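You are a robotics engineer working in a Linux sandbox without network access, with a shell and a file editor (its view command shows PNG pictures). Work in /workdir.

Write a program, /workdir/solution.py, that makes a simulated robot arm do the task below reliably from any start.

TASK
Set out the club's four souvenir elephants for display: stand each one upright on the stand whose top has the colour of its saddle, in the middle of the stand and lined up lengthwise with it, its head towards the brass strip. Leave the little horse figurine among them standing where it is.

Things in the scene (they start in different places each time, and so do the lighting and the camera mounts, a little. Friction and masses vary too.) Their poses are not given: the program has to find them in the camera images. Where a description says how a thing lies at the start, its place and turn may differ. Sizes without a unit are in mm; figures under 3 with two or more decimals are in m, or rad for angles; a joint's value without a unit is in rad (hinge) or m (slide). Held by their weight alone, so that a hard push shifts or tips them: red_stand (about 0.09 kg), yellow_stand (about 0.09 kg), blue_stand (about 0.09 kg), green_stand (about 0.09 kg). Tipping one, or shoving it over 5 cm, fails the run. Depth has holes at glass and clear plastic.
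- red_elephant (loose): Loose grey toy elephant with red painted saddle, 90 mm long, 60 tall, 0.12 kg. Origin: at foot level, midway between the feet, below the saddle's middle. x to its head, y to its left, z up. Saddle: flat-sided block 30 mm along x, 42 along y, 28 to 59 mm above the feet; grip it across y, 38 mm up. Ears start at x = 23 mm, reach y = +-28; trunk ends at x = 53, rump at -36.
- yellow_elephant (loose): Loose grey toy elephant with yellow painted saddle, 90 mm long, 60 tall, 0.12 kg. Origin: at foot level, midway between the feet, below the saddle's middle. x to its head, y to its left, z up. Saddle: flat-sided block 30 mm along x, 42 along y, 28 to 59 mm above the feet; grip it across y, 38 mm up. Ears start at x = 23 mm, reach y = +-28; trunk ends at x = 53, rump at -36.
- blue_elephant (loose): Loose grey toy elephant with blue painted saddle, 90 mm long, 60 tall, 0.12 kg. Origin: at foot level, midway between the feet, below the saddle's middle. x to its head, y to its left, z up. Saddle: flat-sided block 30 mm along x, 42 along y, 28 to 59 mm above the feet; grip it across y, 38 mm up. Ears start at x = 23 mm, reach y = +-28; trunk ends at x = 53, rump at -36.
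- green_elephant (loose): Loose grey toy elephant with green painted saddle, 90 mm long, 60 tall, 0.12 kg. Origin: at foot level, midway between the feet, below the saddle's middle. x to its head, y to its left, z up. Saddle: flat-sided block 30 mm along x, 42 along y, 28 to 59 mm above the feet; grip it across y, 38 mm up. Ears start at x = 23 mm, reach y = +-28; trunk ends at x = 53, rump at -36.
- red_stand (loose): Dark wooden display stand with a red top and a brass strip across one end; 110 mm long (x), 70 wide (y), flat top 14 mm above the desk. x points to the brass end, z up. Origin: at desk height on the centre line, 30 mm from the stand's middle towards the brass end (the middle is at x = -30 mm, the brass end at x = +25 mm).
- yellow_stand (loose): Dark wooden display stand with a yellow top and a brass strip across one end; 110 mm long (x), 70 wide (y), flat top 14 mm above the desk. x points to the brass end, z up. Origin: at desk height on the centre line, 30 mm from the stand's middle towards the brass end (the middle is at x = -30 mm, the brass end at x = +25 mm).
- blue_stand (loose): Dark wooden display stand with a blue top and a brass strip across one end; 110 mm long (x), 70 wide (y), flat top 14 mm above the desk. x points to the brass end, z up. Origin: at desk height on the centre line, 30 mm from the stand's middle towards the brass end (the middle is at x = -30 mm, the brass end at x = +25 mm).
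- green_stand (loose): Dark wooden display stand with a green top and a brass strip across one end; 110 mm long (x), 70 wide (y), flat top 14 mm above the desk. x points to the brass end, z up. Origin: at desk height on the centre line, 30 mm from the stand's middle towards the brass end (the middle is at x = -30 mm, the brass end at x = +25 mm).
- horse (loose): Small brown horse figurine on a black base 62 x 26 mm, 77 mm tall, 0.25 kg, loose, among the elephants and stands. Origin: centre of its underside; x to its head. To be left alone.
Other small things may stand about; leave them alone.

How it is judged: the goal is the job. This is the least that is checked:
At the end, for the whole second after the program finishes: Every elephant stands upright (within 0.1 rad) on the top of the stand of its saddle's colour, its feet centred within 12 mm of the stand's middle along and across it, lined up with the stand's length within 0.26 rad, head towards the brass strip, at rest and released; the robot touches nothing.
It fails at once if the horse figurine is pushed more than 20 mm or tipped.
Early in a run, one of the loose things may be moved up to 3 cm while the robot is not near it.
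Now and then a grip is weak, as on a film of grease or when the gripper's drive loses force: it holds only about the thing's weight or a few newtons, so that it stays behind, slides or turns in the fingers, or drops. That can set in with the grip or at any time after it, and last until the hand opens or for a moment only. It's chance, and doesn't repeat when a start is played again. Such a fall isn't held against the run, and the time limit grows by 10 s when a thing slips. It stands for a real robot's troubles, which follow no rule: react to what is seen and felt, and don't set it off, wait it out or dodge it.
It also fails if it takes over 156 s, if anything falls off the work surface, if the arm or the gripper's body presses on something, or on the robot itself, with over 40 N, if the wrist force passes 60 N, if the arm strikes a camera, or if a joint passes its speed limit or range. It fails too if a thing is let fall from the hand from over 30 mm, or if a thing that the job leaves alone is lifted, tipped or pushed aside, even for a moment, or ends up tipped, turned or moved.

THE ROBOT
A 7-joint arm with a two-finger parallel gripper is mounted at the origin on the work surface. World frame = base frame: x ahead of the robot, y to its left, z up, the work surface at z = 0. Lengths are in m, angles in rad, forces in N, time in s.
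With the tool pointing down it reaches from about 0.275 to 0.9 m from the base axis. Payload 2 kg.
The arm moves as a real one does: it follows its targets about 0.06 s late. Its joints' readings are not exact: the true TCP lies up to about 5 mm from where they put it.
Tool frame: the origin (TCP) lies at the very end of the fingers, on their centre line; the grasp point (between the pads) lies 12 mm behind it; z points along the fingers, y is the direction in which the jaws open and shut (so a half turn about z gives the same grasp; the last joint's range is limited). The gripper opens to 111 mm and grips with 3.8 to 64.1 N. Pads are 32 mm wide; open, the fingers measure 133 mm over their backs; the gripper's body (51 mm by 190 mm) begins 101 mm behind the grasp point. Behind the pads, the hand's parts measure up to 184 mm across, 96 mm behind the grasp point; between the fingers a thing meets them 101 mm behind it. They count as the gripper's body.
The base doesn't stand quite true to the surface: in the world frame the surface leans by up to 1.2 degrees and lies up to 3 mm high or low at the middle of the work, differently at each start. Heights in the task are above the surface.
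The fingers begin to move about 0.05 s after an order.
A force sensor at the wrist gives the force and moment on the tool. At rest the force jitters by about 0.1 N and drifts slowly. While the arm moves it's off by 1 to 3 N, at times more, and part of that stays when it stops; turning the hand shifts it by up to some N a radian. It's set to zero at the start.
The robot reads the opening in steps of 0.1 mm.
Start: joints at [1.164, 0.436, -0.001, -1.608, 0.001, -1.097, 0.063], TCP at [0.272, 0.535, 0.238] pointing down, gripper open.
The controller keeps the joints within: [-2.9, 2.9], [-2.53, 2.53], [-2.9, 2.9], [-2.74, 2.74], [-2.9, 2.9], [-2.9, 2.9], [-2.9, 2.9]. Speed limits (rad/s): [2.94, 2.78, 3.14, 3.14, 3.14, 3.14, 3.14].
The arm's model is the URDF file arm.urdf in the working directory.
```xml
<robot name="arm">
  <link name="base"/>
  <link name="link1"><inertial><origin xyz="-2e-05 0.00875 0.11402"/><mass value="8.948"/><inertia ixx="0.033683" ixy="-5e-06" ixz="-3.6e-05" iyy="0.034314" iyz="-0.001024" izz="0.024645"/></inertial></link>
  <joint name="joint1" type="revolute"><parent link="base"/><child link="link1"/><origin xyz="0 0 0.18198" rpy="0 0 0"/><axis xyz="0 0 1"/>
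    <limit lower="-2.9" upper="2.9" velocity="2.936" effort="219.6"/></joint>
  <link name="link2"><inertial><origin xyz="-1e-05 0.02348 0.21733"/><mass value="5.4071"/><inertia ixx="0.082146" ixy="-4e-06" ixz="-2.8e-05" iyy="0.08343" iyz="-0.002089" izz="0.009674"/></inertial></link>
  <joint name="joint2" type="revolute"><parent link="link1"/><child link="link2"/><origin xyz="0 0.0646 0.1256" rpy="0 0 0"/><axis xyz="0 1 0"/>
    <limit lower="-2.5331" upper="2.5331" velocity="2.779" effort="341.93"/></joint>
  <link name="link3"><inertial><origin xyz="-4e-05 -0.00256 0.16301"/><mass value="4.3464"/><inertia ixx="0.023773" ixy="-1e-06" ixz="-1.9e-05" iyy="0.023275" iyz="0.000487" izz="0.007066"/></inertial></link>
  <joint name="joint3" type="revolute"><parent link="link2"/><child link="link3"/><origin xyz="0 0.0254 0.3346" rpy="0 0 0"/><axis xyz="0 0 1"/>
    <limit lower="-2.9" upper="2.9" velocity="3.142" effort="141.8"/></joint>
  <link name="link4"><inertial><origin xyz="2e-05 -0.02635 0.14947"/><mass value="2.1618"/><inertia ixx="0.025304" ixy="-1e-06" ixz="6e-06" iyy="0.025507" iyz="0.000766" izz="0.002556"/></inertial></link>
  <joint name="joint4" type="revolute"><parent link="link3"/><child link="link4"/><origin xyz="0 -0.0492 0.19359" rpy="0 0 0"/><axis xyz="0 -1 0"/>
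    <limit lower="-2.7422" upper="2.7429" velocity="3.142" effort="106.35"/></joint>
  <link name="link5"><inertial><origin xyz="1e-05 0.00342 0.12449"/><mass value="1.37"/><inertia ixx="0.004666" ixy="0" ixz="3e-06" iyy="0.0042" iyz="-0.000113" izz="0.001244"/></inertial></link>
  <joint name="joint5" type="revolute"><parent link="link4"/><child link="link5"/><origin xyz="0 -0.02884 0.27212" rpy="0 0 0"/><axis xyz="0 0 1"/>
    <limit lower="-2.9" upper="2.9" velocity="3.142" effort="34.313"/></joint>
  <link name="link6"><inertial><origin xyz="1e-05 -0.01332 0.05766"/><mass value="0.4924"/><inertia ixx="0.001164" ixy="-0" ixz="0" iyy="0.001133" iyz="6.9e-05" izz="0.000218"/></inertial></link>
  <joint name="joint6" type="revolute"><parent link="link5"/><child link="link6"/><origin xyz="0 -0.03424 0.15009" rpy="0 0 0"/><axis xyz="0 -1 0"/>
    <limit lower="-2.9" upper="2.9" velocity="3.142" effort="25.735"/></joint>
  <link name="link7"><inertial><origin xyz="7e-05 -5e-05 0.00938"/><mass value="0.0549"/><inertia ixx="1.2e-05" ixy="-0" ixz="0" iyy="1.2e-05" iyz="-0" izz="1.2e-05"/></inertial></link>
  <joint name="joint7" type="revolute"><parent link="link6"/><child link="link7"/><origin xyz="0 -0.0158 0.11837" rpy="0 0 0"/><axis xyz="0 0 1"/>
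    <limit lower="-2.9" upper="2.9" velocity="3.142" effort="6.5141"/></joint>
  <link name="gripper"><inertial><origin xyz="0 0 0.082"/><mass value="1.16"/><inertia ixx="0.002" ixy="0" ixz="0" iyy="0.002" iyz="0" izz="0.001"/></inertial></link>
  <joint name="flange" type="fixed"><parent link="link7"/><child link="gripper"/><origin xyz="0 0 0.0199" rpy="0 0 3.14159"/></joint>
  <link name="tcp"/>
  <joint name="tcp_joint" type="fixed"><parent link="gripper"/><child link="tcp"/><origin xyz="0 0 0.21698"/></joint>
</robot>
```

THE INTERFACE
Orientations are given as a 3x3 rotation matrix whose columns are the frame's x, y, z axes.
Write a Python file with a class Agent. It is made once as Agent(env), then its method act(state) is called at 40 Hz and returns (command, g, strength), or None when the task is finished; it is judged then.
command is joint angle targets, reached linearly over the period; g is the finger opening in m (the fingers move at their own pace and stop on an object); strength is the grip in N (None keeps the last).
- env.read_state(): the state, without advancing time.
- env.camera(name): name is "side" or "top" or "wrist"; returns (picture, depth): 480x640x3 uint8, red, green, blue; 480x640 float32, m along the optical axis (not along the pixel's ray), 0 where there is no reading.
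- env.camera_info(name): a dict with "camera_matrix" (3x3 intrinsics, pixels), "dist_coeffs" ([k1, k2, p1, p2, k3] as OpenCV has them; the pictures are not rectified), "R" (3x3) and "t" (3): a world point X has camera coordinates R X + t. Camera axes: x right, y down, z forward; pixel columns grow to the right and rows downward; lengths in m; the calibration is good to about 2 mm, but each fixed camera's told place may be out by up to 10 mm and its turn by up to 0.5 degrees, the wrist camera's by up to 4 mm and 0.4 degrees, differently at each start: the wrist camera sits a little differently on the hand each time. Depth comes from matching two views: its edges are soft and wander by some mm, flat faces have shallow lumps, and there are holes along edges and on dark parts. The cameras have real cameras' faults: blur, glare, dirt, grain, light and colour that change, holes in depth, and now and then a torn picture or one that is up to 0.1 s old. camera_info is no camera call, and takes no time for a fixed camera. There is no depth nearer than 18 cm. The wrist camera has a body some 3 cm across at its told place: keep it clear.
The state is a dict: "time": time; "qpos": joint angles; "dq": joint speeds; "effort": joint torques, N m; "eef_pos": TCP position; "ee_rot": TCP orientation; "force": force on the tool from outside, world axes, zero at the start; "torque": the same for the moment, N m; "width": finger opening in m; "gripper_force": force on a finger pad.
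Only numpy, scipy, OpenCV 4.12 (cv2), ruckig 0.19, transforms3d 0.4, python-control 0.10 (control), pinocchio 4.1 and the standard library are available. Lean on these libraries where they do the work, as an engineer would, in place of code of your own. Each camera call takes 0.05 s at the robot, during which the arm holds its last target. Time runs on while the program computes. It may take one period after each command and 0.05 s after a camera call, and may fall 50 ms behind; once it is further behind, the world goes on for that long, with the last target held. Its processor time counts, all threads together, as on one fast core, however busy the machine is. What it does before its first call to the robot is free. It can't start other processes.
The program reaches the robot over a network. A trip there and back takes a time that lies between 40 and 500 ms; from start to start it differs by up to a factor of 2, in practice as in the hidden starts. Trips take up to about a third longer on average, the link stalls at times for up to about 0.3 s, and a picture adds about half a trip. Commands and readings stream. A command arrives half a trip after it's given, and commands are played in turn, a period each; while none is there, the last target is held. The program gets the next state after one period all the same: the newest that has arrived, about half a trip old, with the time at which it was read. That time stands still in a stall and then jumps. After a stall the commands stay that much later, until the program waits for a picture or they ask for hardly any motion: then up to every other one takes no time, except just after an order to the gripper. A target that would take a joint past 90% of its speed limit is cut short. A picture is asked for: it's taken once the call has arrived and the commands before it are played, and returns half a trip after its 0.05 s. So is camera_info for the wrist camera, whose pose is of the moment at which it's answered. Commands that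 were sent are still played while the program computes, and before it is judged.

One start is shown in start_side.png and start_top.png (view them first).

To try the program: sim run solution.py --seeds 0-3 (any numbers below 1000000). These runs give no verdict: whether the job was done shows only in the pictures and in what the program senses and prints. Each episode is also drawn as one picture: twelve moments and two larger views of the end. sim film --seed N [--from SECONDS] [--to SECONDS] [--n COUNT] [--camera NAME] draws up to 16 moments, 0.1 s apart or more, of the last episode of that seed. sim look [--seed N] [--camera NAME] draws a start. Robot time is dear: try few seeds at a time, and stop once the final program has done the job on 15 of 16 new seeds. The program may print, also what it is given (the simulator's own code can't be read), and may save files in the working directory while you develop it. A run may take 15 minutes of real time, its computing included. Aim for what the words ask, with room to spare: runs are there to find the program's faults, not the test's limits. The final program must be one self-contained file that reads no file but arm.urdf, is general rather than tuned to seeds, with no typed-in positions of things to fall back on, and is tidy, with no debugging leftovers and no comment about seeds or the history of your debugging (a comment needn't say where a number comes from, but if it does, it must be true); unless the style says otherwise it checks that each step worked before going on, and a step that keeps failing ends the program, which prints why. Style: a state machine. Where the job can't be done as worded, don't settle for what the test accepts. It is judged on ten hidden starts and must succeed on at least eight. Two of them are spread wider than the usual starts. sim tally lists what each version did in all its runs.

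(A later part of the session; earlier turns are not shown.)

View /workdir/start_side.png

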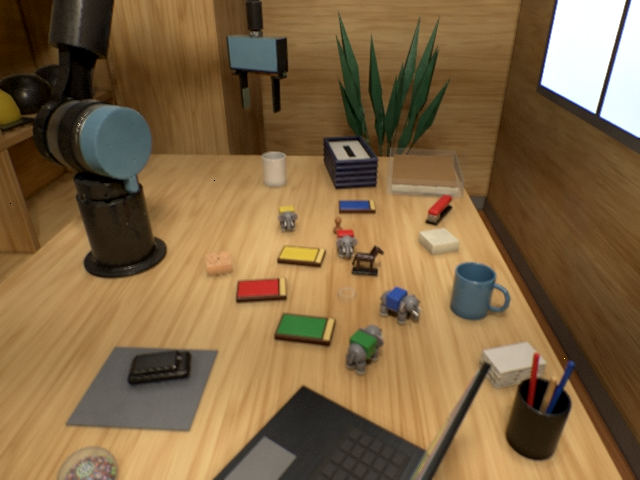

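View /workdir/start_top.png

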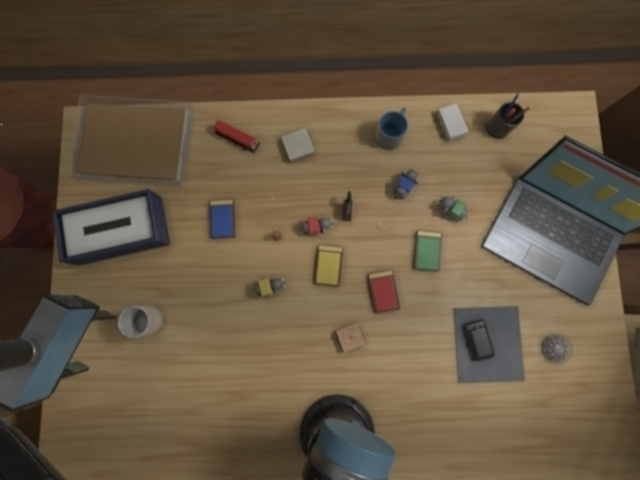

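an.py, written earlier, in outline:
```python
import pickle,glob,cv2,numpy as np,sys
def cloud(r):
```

```bash
cd /workdir; python - <<'EOF'
from an import *
rec,log=pickle.load(open(sorted(glob.glob('/workdir/data2/probe*'))[-1],'rb'))
for st,q,g in log:
    if 6.1<st['time']<9.2 or 13<st['time']<13.7 : print(round(st['time'],3),st['eef_pos'],st['force'],st['torque'],round(st['width'],4),round(st['gripper_force'],2),g)
EOF
```

```bash
cd /workdir; cat > recon.py <<'EOF'
from an import *
from scipy import ndimage as ni
recs=[]
for f in sorted(glob.glob('data*/probe*')): recs+=[r for r in pickle.load(open(f,'rb'))[0] if r['name']=='wrist']
allp=[];crops=[]
for r in recs:
    P=cloud(r);ok=r['d']>0.21;c,s=plane(P,ok&(P[...,0]>.15)&(P[...,0]<.85)&(abs(P[...,1])<.7));P[...,2]-=((P[...,:2]-[.55,0])@c[:2]+c[2]);h=P[...,2]
    hsv=cv2.cvtColor(r['im'],cv2.COLOR_RGB2HSV).astype(int)
    d=r['d'];g=np.maximum(abs(cv2.Sobel(d,cv2.CV_32F,1,0)),abs(cv2.Sobel(d,cv2.CV_32F,0,1)))/8; good=ok&(g<.002)
    m=(hsv[...,1]>100)&(h>.0565)&(h<.062)&ok
    m=cv2.morphologyEx(cv2.morphologyEx(m.astype(np.uint8),cv2.MORPH_CLOSE,np.ones((3,3))),cv2.MORPH_OPEN,np.ones((5,5)))
    L,n=ni.label(m)
    for i in range(1,n+1):
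        X=P[(L==i)&ok][:,:2]*1e3
        if len(X)<300: continue
        (cx,cy),(w,hh),a=cv2.minAreaRect(X.astype(np.float32))
        if w>hh: w,hh,a=hh,w,a+90
        if abs(w-29)>2.5 or abs(hh-41)>2.5: continue
        a=np.radians(a);R=np.array([[np.cos(a),-np.sin(a),0],[np.sin(a),np.cos(a),0],[0,0,1]])
        Q=(P*1e3-[cx,cy,0])@R
        near=(abs(Q[...,1])<10)&(Q[...,2]>52)&ok
        if (near&(Q[...,0]>25)&(Q[...,0]<42)).sum()<(near&(Q[...,0]<-25)&(Q[...,0]>-42)).sum(): Q[...,:2]*=-1
        k=good&(Q[...,0]>-48)&(Q[...,0]<60)&(abs(Q[...,1])<31)&(Q[...,2]>2)&(Q[...,2]<70)
        allp.append(np.c_[Q[k],r['im'][k]])
        v,u=ni.center_of_mass(L==i);u=int(np.clip(u,80,560));v=int(np.clip(v,80,400));crops.append(cv2.resize(r['im'][v-80:v+80,u-80:u+80,::-1],None,fx=2,fy=2,interpolation=cv2.INTER_CUBIC))
A=np.vstack(allp);print(len(allp),len(A));np.save('eleph.npy',A)
A2=A.copy();A2[:,1]*=-1;A=np.vstack([A,A2])
def draw(X,a,b,key):
    im=np.full((640,960,3),255,np.uint8)
    for t in range(-60,70,10):
        cv2.line(im,(430+t*8,0),(430+t*8,640),(200,200,200) if t else (0,0,0)); cv2.line(im,(0,(600 if b==2 else 320)-t*8),(960,(600 if b==2 else 320)-t*8),(200,200,200) if t else (0,0,0))
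    X=X[np.argsort(key(X))]
    u=(430+X[:,a]*8).astype(int).clip(0,959);v=((600 if b==2 else 320)-X[:,b]*8).astype(int).clip(0,639);im[v,u]=X[:,[5,4,3]];return im
o=[draw(A,0,2,lambda X:X[:,1]),draw(A,0,1,lambda X:X[:,2]),draw(A[abs(A[:,1])<2],0,2,lambda X:X[:,1]),draw(A[(A[:,2]<15)&(A[:,2]>4)],0,1,lambda X:X[:,2]),draw(A[A[:,0]>20],1,2,lambda X:X[:,0]),draw(A[A[:,0]<-10],1,2,lambda X:-X[:,0])]
cv2.imwrite('m.png',np.vstack([np.hstack(o[i:i+2]) for i in(0,2,4)]))
crops=crops[:24]
while len(crops)%6:crops.append(crops[0]*0)
cv2.imwrite('m0.png',np.vstack([np.hstack(crops[i:i+6]) for i in range(0,len(crops),6)]))
EOF
python recon.py
```

View /workdir/m.png

View /workdir/m0.png

```text
6.167 [ 0.4229 -0.0223  0.0301] [0.0258 0.1329 0.2137] [ 0.0064 -0.0054  0.004 ] 0.07 0.0 0.0
6.192 [ 0.4229 -0.0223  0.0301] [0.0963 0.1817 0.1831] [-0.0063 -0.0101  0.0001] 0.07 0.0 0.0
6.217 [ 0.4229 -0.0223  0.0301] [0.0568 0.2153 0.22  ] [-0.0006 -0.0158  0.009 ] 0.07 0.0 0.0
6.242 [ 0.4229 -0.0223  0.0301] [0.074  0.1586 0.2402] [ 0.0037 -0.0046  0.0093] 0.07 0.0 0.0
6.25 [ 0.4229 -0.0224  0.0301] [0.0487 0.2553 0.2706] [-0.0064 -0.0141  0.0087] 0.07 0.0 0.0
6.275 [ 0.4229 -0.0223  0.0301] [0.0498 0.1901 0.3235] [ 0.0099 -0.0118 -0.004 ] 0.07 0.0 0.0
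6.317 [ 0.4229 -0.0224  0.0301] [0.0164 0.159  0.1785] [ 0.0022 -0.0053 -0.0059] 0.0689 0.0 0.0
6.342 [ 0.4229 -0.0224  0.0301] [-0.0096  0.2816  0.2194] [-0.0045 -0.0082 -0.0068] 0.0653 0.0 0.0
6.35 [ 0.4229 -0.0224  0.0301] [0.0646 0.1431 0.1696] [-0.0075 -0.0018 -0.0005] 0.0637 0.0 0.0
6.392 [ 0.4229 -0.0223  0.0301] [0.0678 0.2684 0.361 ] [ 0.0016 -0.0138 -0.0003] 0.0542 0.0 0.0
6.417 [ 0.4228 -0.0224  0.03  ] [0.0415 0.2454 0.2611] [-0.     -0.0096  0.0019] 0.0477 0.0 0.0
6.433 [ 0.4229 -0.0224  0.0301] [ 3.0257 -0.8121 -0.2261] [-0.1442 -0.3486  0.0016] 0.0432 0.09 0.0
6.458 [ 0.4229 -0.0223  0.0301] [-0.203   0.468   2.6039] [0.0695 0.0789 0.0208] 0.0419 19.96 0.0
6.492 [ 0.4229 -0.0224  0.0301] [ 0.0777 -0.1117  3.3529] [-0.0471  0.034   0.0145] 0.0419 19.96 0.0
6.5 [ 0.4229 -0.0224  0.03  ] [ 0.1182 -0.1895  3.4734] [-0.0676  0.0312  0.0104] 0.0419 19.96 0.0
6.525 [ 0.4228 -0.0223  0.03  ] [ 0.2004 -0.5353  3.5583] [-0.1015  0.0494  0.0103] 0.0419 19.96 0.0
6.567 [ 0.4228 -0.0223  0.0301] [ 0.1743 -0.5319  3.5408] [-0.1462  0.0481  0.0216] 0.0419 19.96 0.0
6.592 [ 0.4229 -0.0223  0.0301] [ 0.1757 -0.5734  3.5582] [-0.1394  0.0398  0.0153] 0.0419 19.96 0.0
6.617 [ 0.4229 -0.0224  0.03  ] [ 0.1161 -0.5984  3.5962] [-0.1407  0.0434  0.0212] 0.0419 19.96 0.0
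6.617 [ 0.4229 -0.0224  0.03  ] [ 0.1161 -0.5984  3.5962] [-0.1407  0.0434  0.0212] 0.0419 19.96 0.0
6.642 [ 0.4228 -0.0223  0.03  ] [-0.0519  0.4198  1.203 ] [-0.0018 -0.0151 -0.0108] 0.0419 14.96 0.0
6.683 [ 0.4228 -0.0223  0.03  ] [0.2278 0.3423 0.6344] [ 0.0123  0.009  -0.0119] 0.0419 7.45 0.0
6.717 [ 0.4229 -0.0223  0.0301] [0.2317 0.3254 0.6582] [ 0.0186 -0.0061  0.0002] 0.042 6.69 0.0
6.742 [ 0.4229 -0.0223  0.0301] [0.2358 0.3423 0.6549] [0.0244 0.0024 0.003 ] 0.042 6.54 0.0
6.758 [ 0.4228 -0.0223  0.03  ] [0.2195 0.3996 0.6871] [ 0.0166 -0.0061 -0.0155] 0.042 6.5 0.0
6.792 [ 0.4229 -0.0223  0.0301] [0.3447 0.3495 0.663 ] [ 0.0295 -0.0079 -0.0116] 0.042 6.48 0.0
6.817 [ 0.4229 -0.0223  0.03  ] [0.2688 0.1887 0.5768] [-0.0115  0.0011 -0.0075] 0.042 6.47 0.0
6.833 [ 0.4228 -0.0223  0.0301] [0.2385 0.0678 0.6117] [-0.0469 -0.0237 -0.0031] 0.042 6.47 0.0
6.858 [ 0.4229 -0.0223  0.0301] [0.2934 0.1617 0.7597] [-0.0575 -0.0169 -0.0078] 0.042 6.47 0.0
6.883 [ 0.4229 -0.0223  0.0301] [0.2735 0.1407 0.7148] [-0.0582 -0.019   0.0013] 0.042 6.47 0.0
6.908 [ 0.4228 -0.0223  0.03  ] [0.2733 0.031  0.7749] [-0.0571 -0.0166 -0.0148] 0.042 6.47 0.0
6.942 [ 0.4228 -0.0223  0.03  ] [0.3463 0.116  0.6884] [-0.0447 -0.0167 -0.001 ] 0.042 6.47 0.0
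6.967 [ 0.4229 -0.0223  0.0301] [0.3361 0.0346 0.7856] [-0.0532 -0.0147 -0.0047] 0.042 6.47 0.0
6.983 [ 0.4229 -0.0223  0.0301] [0.2668 0.0467 0.6611] [-0.0503 -0.0193 -0.0064] 0.042 6.47 0.0
7.008 [ 0.4228 -0.0223  0.03  ] [ 0.3065 -0.0243  0.7279] [-0.0524 -0.0052 -0.0068] 0.042 6.47 0.0
7.042 [ 0.4228 -0.0223  0.03  ] [0.2737 0.0847 0.7182] [-0.0519 -0.017   0.0015] 0.042 6.47 0.0
7.067 [ 0.4228 -0.0223  0.03  ] [0.2978 0.1037 0.6861] [-0.0526 -0.0086 -0.0048] 0.042 6.47 0.0
7.075 [ 0.4228 -0.0223  0.03  ] [0.2664 0.0828 0.7967] [-0.0574 -0.0154 -0.0002] 0.042 6.47 0.0
7.1 [ 0.4228 -0.0223  0.03  ] [0.2951 0.0209 0.6709] [-0.06   -0.0137 -0.0057] 0.042 6.47 0.0
7.142 [ 0.4228 -0.0223  0.0301] [0.319  0.0222 0.7201] [-0.0537 -0.0097 -0.006 ] 0.042 6.47 0.0
7.475 [ 0.4229 -0.0223  0.0301] [0.289  0.0748 0.7763] [-0.0572 -0.0204 -0.0119] 0.042 6.47 0.0
7.5 [ 0.4229 -0.0223  0.0301] [0.2616 0.1057 0.7778] [-0.0564 -0.0114  0.0001] 0.042 6.47 0.0
7.525 [ 0.4228 -0.0223  0.0301] [0.2484 0.0992 0.6506] [-0.0576 -0.0074 -0.0053] 0.042 6.47 0.0
7.542 [ 0.4228 -0.0223  0.03  ] [0.2603 0.0201 0.717 ] [-0.0564 -0.0174 -0.0102] 0.042 6.47 0.0
7.567 [ 0.4228 -0.0223  0.0301] [0.1916 0.069  0.7093] [-0.0512 -0.0169 -0.0084] 0.042 6.47 0.0
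7.592 [ 0.4228 -0.0223  0.03  ] [0.2479 0.0173 0.7094] [-0.0489 -0.014  -0.0018] 0.042 6.47 0.0
7.617 [ 0.4229 -0.0223  0.0301] [0.2094 0.1326 0.6732] [-0.0611 -0.0167 -0.0039] 0.042 6.47 0.0
7.642 [ 0.4229 -0.0223  0.03  ] [0.257  0.008  0.7133] [-0.0597 -0.0135 -0.0041] 0.042 6.47 0.0
7.675 [ 0.4228 -0.0223  0.03  ] [0.2737 0.0673 0.7266] [-0.0582 -0.0163  0.0018] 0.042 6.47 0.0
7.692 [ 0.4229 -0.0223  0.0301] [0.378  0.0118 0.3586] [-0.0548 -0.0435 -0.0025] 0.042 6.47 0.0
7.725 [ 0.4227 -0.0223  0.0301] [ 0.7445  0.3    -0.5809] [ 0.0042 -0.0736 -0.01  ] 0.042 6.47 0.0
7.75 [ 0.4224 -0.0223  0.0304] [ 0.3708 -0.1787 -0.2558] [-0.0052 -0.0546 -0.0175] 0.042 6.47 0.0
7.775 [ 0.4219 -0.0224  0.0307] [ 0.503   0.1504 -0.4309] [-0.0046 -0.0533 -0.0116] 0.042 6.47 0.0
7.792 [ 0.4216 -0.0223  0.031 ] [ 0.1818 -0.0594 -0.5354] [-0.0084 -0.0565 -0.0071] 0.042 6.47 0.0
7.817 [ 0.4212 -0.0224  0.0317] [-0.1691  0.2812 -0.5066] [-0.0018 -0.0306 -0.0069] 0.042 6.47 0.0
7.842 [ 0.421  -0.0224  0.0326] [-0.3111  0.6208 -0.7011] [-0.0171  0.0061 -0.006 ] 0.042 6.47 0.0
7.867 [ 0.4209 -0.0224  0.0337] [-0.0383  0.2166 -1.298 ] [-0.0105 -0.019  -0.0074] 0.042 6.47 0.0
7.892 [ 0.4209 -0.0224  0.0351] [ 0.2237  0.2503 -1.3219] [-0.0041  0.0048 -0.0032] 0.042 6.47 0.0
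7.917 [ 0.421  -0.0223  0.0367] [-0.4927 -0.1349 -0.8852] [ 0.0025  0.0367 -0.0083] 0.042 6.47 0.0
7.95 [ 0.4211 -0.0223  0.0391] [ 0.5724  0.2613 -0.6441] [ 0.0187  0.0457 -0.0042] 0.042 6.47 0.0
7.975 [ 0.4212 -0.0223  0.0413] [ 0.2514  0.4335 -0.6685] [0.0161 0.0632 0.0072] 0.0419 6.47 0.0
7.992 [ 0.4214 -0.0223  0.0428] [-0.1777  0.4497 -0.2122] [ 0.0283  0.0524 -0.0065] 0.0419 6.47 0.0
8.008 [ 0.4215 -0.0223  0.0444] [-0.5406  0.6236 -1.2496] [ 0.0015  0.0468 -0.0049] 0.0418 20.0 0.0
8.042 [ 0.4218 -0.0223  0.0478] [-0.4344  0.4217 -1.8452] [-0.032   0.0039  0.0091] 0.0418 20.0 0.0
8.075 [ 0.4221 -0.0223  0.0514] [-0.4575  0.8397 -1.1408] [-0.0367 -0.0105  0.0017] 0.0418 20.0 0.0
8.083 [ 0.4222 -0.0223  0.0524] [-0.1187  0.4116 -1.3521] [-0.0316 -0.0025 -0.0012] 0.0418 20.0 0.0
8.1 [ 0.4224 -0.0223  0.0543] [-0.2744  0.2889 -1.1494] [-0.0392 -0.0061  0.    ] 0.0418 20.0 0.0
8.142 [ 0.4226 -0.0223  0.0592] [ 0.3533  0.4049 -1.0408] [-0.0298 -0.0048  0.0044] 0.0418 20.0 0.0
8.167 [ 0.4228 -0.0223  0.0621] [ 0.4893 -0.0909 -1.3731] [-0.0347 -0.0037  0.0009] 0.0418 20.0 0.0
8.2 [ 0.4229 -0.0223  0.0661] [ 0.1743  1.0158 -1.7356] [-0.0246  0.0098 -0.0039] 0.0418 20.0 0.0
8.217 [ 0.423  -0.0223  0.068 ] [ 0.2765  0.763  -2.1038] [-0.0343  0.0006 -0.0011] 0.0418 20.0 0.0
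8.242 [ 0.4231 -0.0222  0.0709] [-0.2376  0.575  -1.5748] [-0.0322  0.0002  0.0038] 0.0418 20.0 0.0
8.267 [ 0.4231 -0.0222  0.0737] [-0.3166  0.1395 -1.1731] [-0.0393 -0.0029  0.0029] 0.0418 20.0 0.0
8.292 [ 0.4232 -0.0222  0.0765] [-0.4573  0.3251 -0.4428] [-0.0341  0.002  -0.0016] 0.0418 20.0 0.0
8.317 [ 0.4233 -0.0223  0.0792] [-0.1772 -0.0202 -1.0684] [-0.0393 -0.0018 -0.007 ] 0.0418 20.0 0.0
8.35 [ 0.4233 -0.0222  0.0826] [-0.3675  0.1977 -1.0958] [-0.0373  0.0028  0.0033] 0.0418 20.0 0.0
8.358 [ 0.4233 -0.0223  0.0834] [-0.3254  0.0306 -1.1471] [-0.0331  0.0039  0.004 ] 0.0418 20.0 0.0
8.383 [ 0.4234 -0.0222  0.0857] [-0.0438  0.2274 -0.4397] [-0.033   0.0057 -0.0015] 0.0418 20.0 0.0
8.408 [ 0.4234 -0.0222  0.0879] [ 0.5572  0.2212 -0.7358] [-0.0268  0.0057 -0.0025] 0.0418 20.0 0.0
8.45 [ 0.4234 -0.0222  0.0912] [ 0.5302  0.3015 -1.2284] [-0.0373 -0.0004  0.0067] 0.0418 20.0 0.0
8.467 [ 0.4234 -0.0222  0.0924] [ 0.1421  0.2187 -1.1076] [-0.0237 -0.0045 -0.0009] 0.0418 20.0 0.0
8.492 [ 0.4234 -0.0223  0.0939] [ 0.4019  0.3151 -1.1304] [-0.0404  0.006  -0.0016] 0.0418 20.0 0.0
8.517 [ 0.4234 -0.0223  0.0954] [-0.188   0.3158 -0.8719] [-0.0367  0.0041  0.0062] 0.0418 20.0 0.0
8.55 [ 0.4233 -0.0222  0.0969] [-0.0428  0.4354 -0.8307] [-0.029   0.0094 -0.0032] 0.0418 20.0 0.0
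8.575 [ 0.4233 -0.0222  0.0979] [ 0.3174  0.202  -1.1355] [-0.0217  0.0059 -0.0044] 0.0418 20.0 0.0
8.6 [ 0.4232 -0.0223  0.0987] [-0.0934  0.6254 -1.1204] [-0.0253  0.0085  0.0025] 0.0418 20.0 0.0
8.608 [ 0.4232 -0.0222  0.0989] [ 0.0574  0.5745 -1.1247] [-0.0346  0.0029  0.0074] 0.0418 20.0 0.0
8.65 [ 0.4232 -0.0222  0.0997] [-0.0461  0.2777 -0.9718] [-0.0426 -0.0005 -0.0037] 0.0418 20.0 0.0
8.658 [ 0.4231 -0.0222  0.0998] [-0.1154  0.2663 -1.1148] [-0.0267  0.0083  0.0006] 0.0418 20.0 0.0
8.683 [ 0.423  -0.0222  0.1   ] [ 0.0817  0.1946 -1.1244] [-0.0343  0.003   0.0075] 0.0418 20.0 0.0
8.725 [ 0.4229 -0.0223  0.1001] [ 0.1129  0.2271 -1.3569] [-0.041   0.0023 -0.0066] 0.0418 20.0 0.0
8.742 [ 0.4228 -0.0222  0.1001] [ 0.0274  0.1187 -1.4164] [-0.0347  0.0141 -0.0099] 0.0418 20.0 0.0
8.767 [ 0.4228 -0.0223  0.1001] [ 0.1337  0.1793 -1.2494] [-0.0368  0.015   0.004 ] 0.0418 20.0 0.0
8.8 [ 0.4228 -0.0223  0.1001] [-0.0315  0.2412 -1.3906] [-0.0354  0.0088 -0.0069] 0.0418 20.0 0.0
8.817 [ 0.4228 -0.0222  0.1001] [ 0.0442  0.1596 -1.2249] [-0.0368 -0.0029 -0.0004] 0.0418 20.0 0.0
8.842 [ 0.4228 -0.0223  0.1001] [ 0.0567  0.2262 -1.2449] [-0.0331  0.0071  0.0022] 0.0418 20.0 0.0
8.858 [ 0.4228 -0.0223  0.1001] [ 0.0044  0.1844 -1.3437] [-0.0295  0.0017 -0.0003] 0.0418 20.0 0.0
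8.892 [ 0.4228 -0.0222  0.1001] [ 0.0842  0.1434 -1.2531] [-0.0248  0.0037  0.0004] 0.0418 20.0 0.0
8.917 [ 0.4228 -0.0223  0.1001] [-0.0151  0.2773 -1.3124] [-0.0196 -0.0022 -0.0013] 0.0418 20.0 0.0
8.95 [ 0.4228 -0.0223  0.1001] [ 0.0621  0.2494 -1.295 ] [-0.029  -0.0044 -0.0038] 0.0418 20.0 0.0
8.967 [ 0.4228 -0.0223  0.1001] [ 0.0742  0.2163 -1.2392] [-0.04   -0.002   0.0107] 0.0418 20.0 0.0
8.992 [ 0.4228 -0.0223  0.1001] [ 0.0577  0.3119 -1.3006] [-0.0409 -0.0001  0.0059] 0.0418 20.0 0.0
9.017 [ 0.4228 -0.0222  0.1001] [ 0.0576  0.2489 -1.314 ] [-0.0295  0.0146  0.0058] 0.0418 20.0 0.0
9.05 [ 0.4228 -0.0222  0.1001] [ 0.0461  0.2379 -1.3079] [-0.0436  0.0084  0.007 ] 0.0418 20.0 0.0
9.075 [ 0.4228 -0.0223  0.1001] [-0.0117  0.1962 -1.2756] [-0.0374 -0.0003 -0.0104] 0.0418 20.0 0.0
9.092 [ 0.4228 -0.0223  0.1001] [ 0.0233  0.2403 -1.2747] [-0.0357  0.0063 -0.0022] 0.0418 20.0 0.0
9.108 [ 0.4228 -0.0223  0.1001] [ 0.0853  0.1649 -1.2936] [-0.0282  0.0034  0.0132] 0.0418 20.0 0.0
13.008 [0.3299 0.2398 0.0677] [-0.4669 -0.7364 -0.5355] [-0.007   0.0252 -0.0128] 0.0418 20.0 0.0
13.033 [0.3298 0.2397 0.0647] [-0.6685  0.1028 -0.6556] [-0.0014  0.0251 -0.0077] 0.0418 20.0 0.0
13.058 [0.3297 0.2396 0.0618] [-0.5661  0.4046 -1.3845] [0.0166 0.0413 0.0065] 0.0418 20.0 0.0
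13.083 [0.3296 0.2395 0.059 ] [-0.5706  0.8057 -1.5194] [0.0003 0.0282 0.0069] 0.0418 20.0 0.0
13.1 [0.3296 0.2395 0.0572] [-0.7698  0.646  -1.3935] [-0.007   0.0363 -0.0058] 0.0418 20.0 0.0
13.117 [0.3295 0.2394 0.0554] [-0.4697  0.6436 -1.1807] [-0.0016  0.0315 -0.0158] 0.0418 20.0 0.0
13.142 [0.3294 0.2393 0.0528] [-0.3718  0.79   -1.0899] [-0.0036  0.0404  0.0003] 0.0418 20.0 0.0
13.175 [0.3294 0.2393 0.0498] [-0.4722  0.6959 -1.1788] [-0.0008  0.0229  0.0013] 0.0418 20.0 0.0
13.2 [0.3293 0.2392 0.0476] [-0.5983  0.1972 -1.1611] [0.0029 0.0351 0.0058] 0.0418 20.0 0.0
13.233 [0.3293 0.2393 0.0453] [ 0.2332  0.2153 -1.5713] [0.0022 0.0384 0.005 ] 0.0418 20.0 0.0
13.25 [0.3293 0.2392 0.0442] [ 0.2863  0.7642 -1.4207] [0.0023 0.0374 0.0011] 0.0418 20.0 0.0
13.275 [0.3295 0.239  0.0431] [-1.4531 -3.7289 42.7489] [-0.9667  0.037  -0.055 ] 0.0419 20.06 0.0
13.3 [0.3295 0.239  0.0423] [-4.0934 -1.7526 41.2396] [-0.5058  0.5854 -0.0277] 0.0419 20.07 0.0
13.325 [0.3296 0.239  0.0417] [-4.4354 -4.1161 41.8354] [-1.1376  0.643  -0.0655] 0.0419 20.06 0.0
13.342 [0.3297 0.2391 0.0414] [-4.7367 -5.0239 42.6928] [-1.1619  0.7081 -0.0702] 0.0419 20.07 0.0
13.375 [0.3297 0.2391 0.041 ] [-5.3041 -5.453  43.2888] [-1.2985  0.7838 -0.0648] 0.0419 20.08 0.0
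13.408 [0.3297 0.2391 0.0408] [-5.153  -5.7075 44.1017] [-1.4699  0.7099 -0.0869] 0.0419 20.07 0.0
13.425 [0.3297 0.2391 0.0407] [-5.5043 -6.0916 47.0028] [-1.5409  0.8322 -0.0804] 0.0419 20.06 0.0
13.45 [0.3297 0.2391 0.0407] [-4.772  -5.2471 42.5703] [-1.3964  0.7307 -0.093 ] 0.0419 20.07 0.0
13.475 [0.3298 0.2391 0.0407] [-5.1668 -6.1217 43.5588] [-1.5352  0.7486 -0.0845] 0.0419 20.06 0.0
13.508 [0.3298 0.2391 0.0407] [-4.9347 -5.9666 44.8791] [-1.5168  0.6868 -0.0893] 0.0419 20.06 0.0
13.533 [0.3297 0.2391 0.0407] [-4.9583 -6.0473 44.9627] [-1.5556  0.7002 -0.0788] 0.0419 20.06 0.0
13.55 [0.3298 0.2391 0.0407] [-4.8883 -6.0785 44.7468] [-1.5506  0.6956 -0.0836] 0.0419 20.06 0.0
13.583 [0.3297 0.2391 0.0407] [-5.0218 -6.1101 44.8067] [-1.5455  0.6879 -0.0816] 0.0419 20.06 0.0
13.6 [0.3297 0.2391 0.0407] [-4.9008 -6.0596 44.8229] [-1.5463  0.7    -0.0738] 0.0419 20.06 0.0
13.625 [0.3297 0.2391 0.0407] [-4.7994 -6.0412 44.8118] [-1.548   0.6862 -0.082 ] 0.0419 20.06 0.0
13.658 [0.3297 0.2391 0.0407] [-4.9392 -6.0529 44.7654] [-1.5449  0.6895 -0.0786] 0.0419 20.06 0.0
13.675 [0.3297 0.2391 0.0407] [-4.954  -6.1087 44.7937] [-1.5518  0.691  -0.0813] 0.0419 20.06 0.0
```

```text
31 130098
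```

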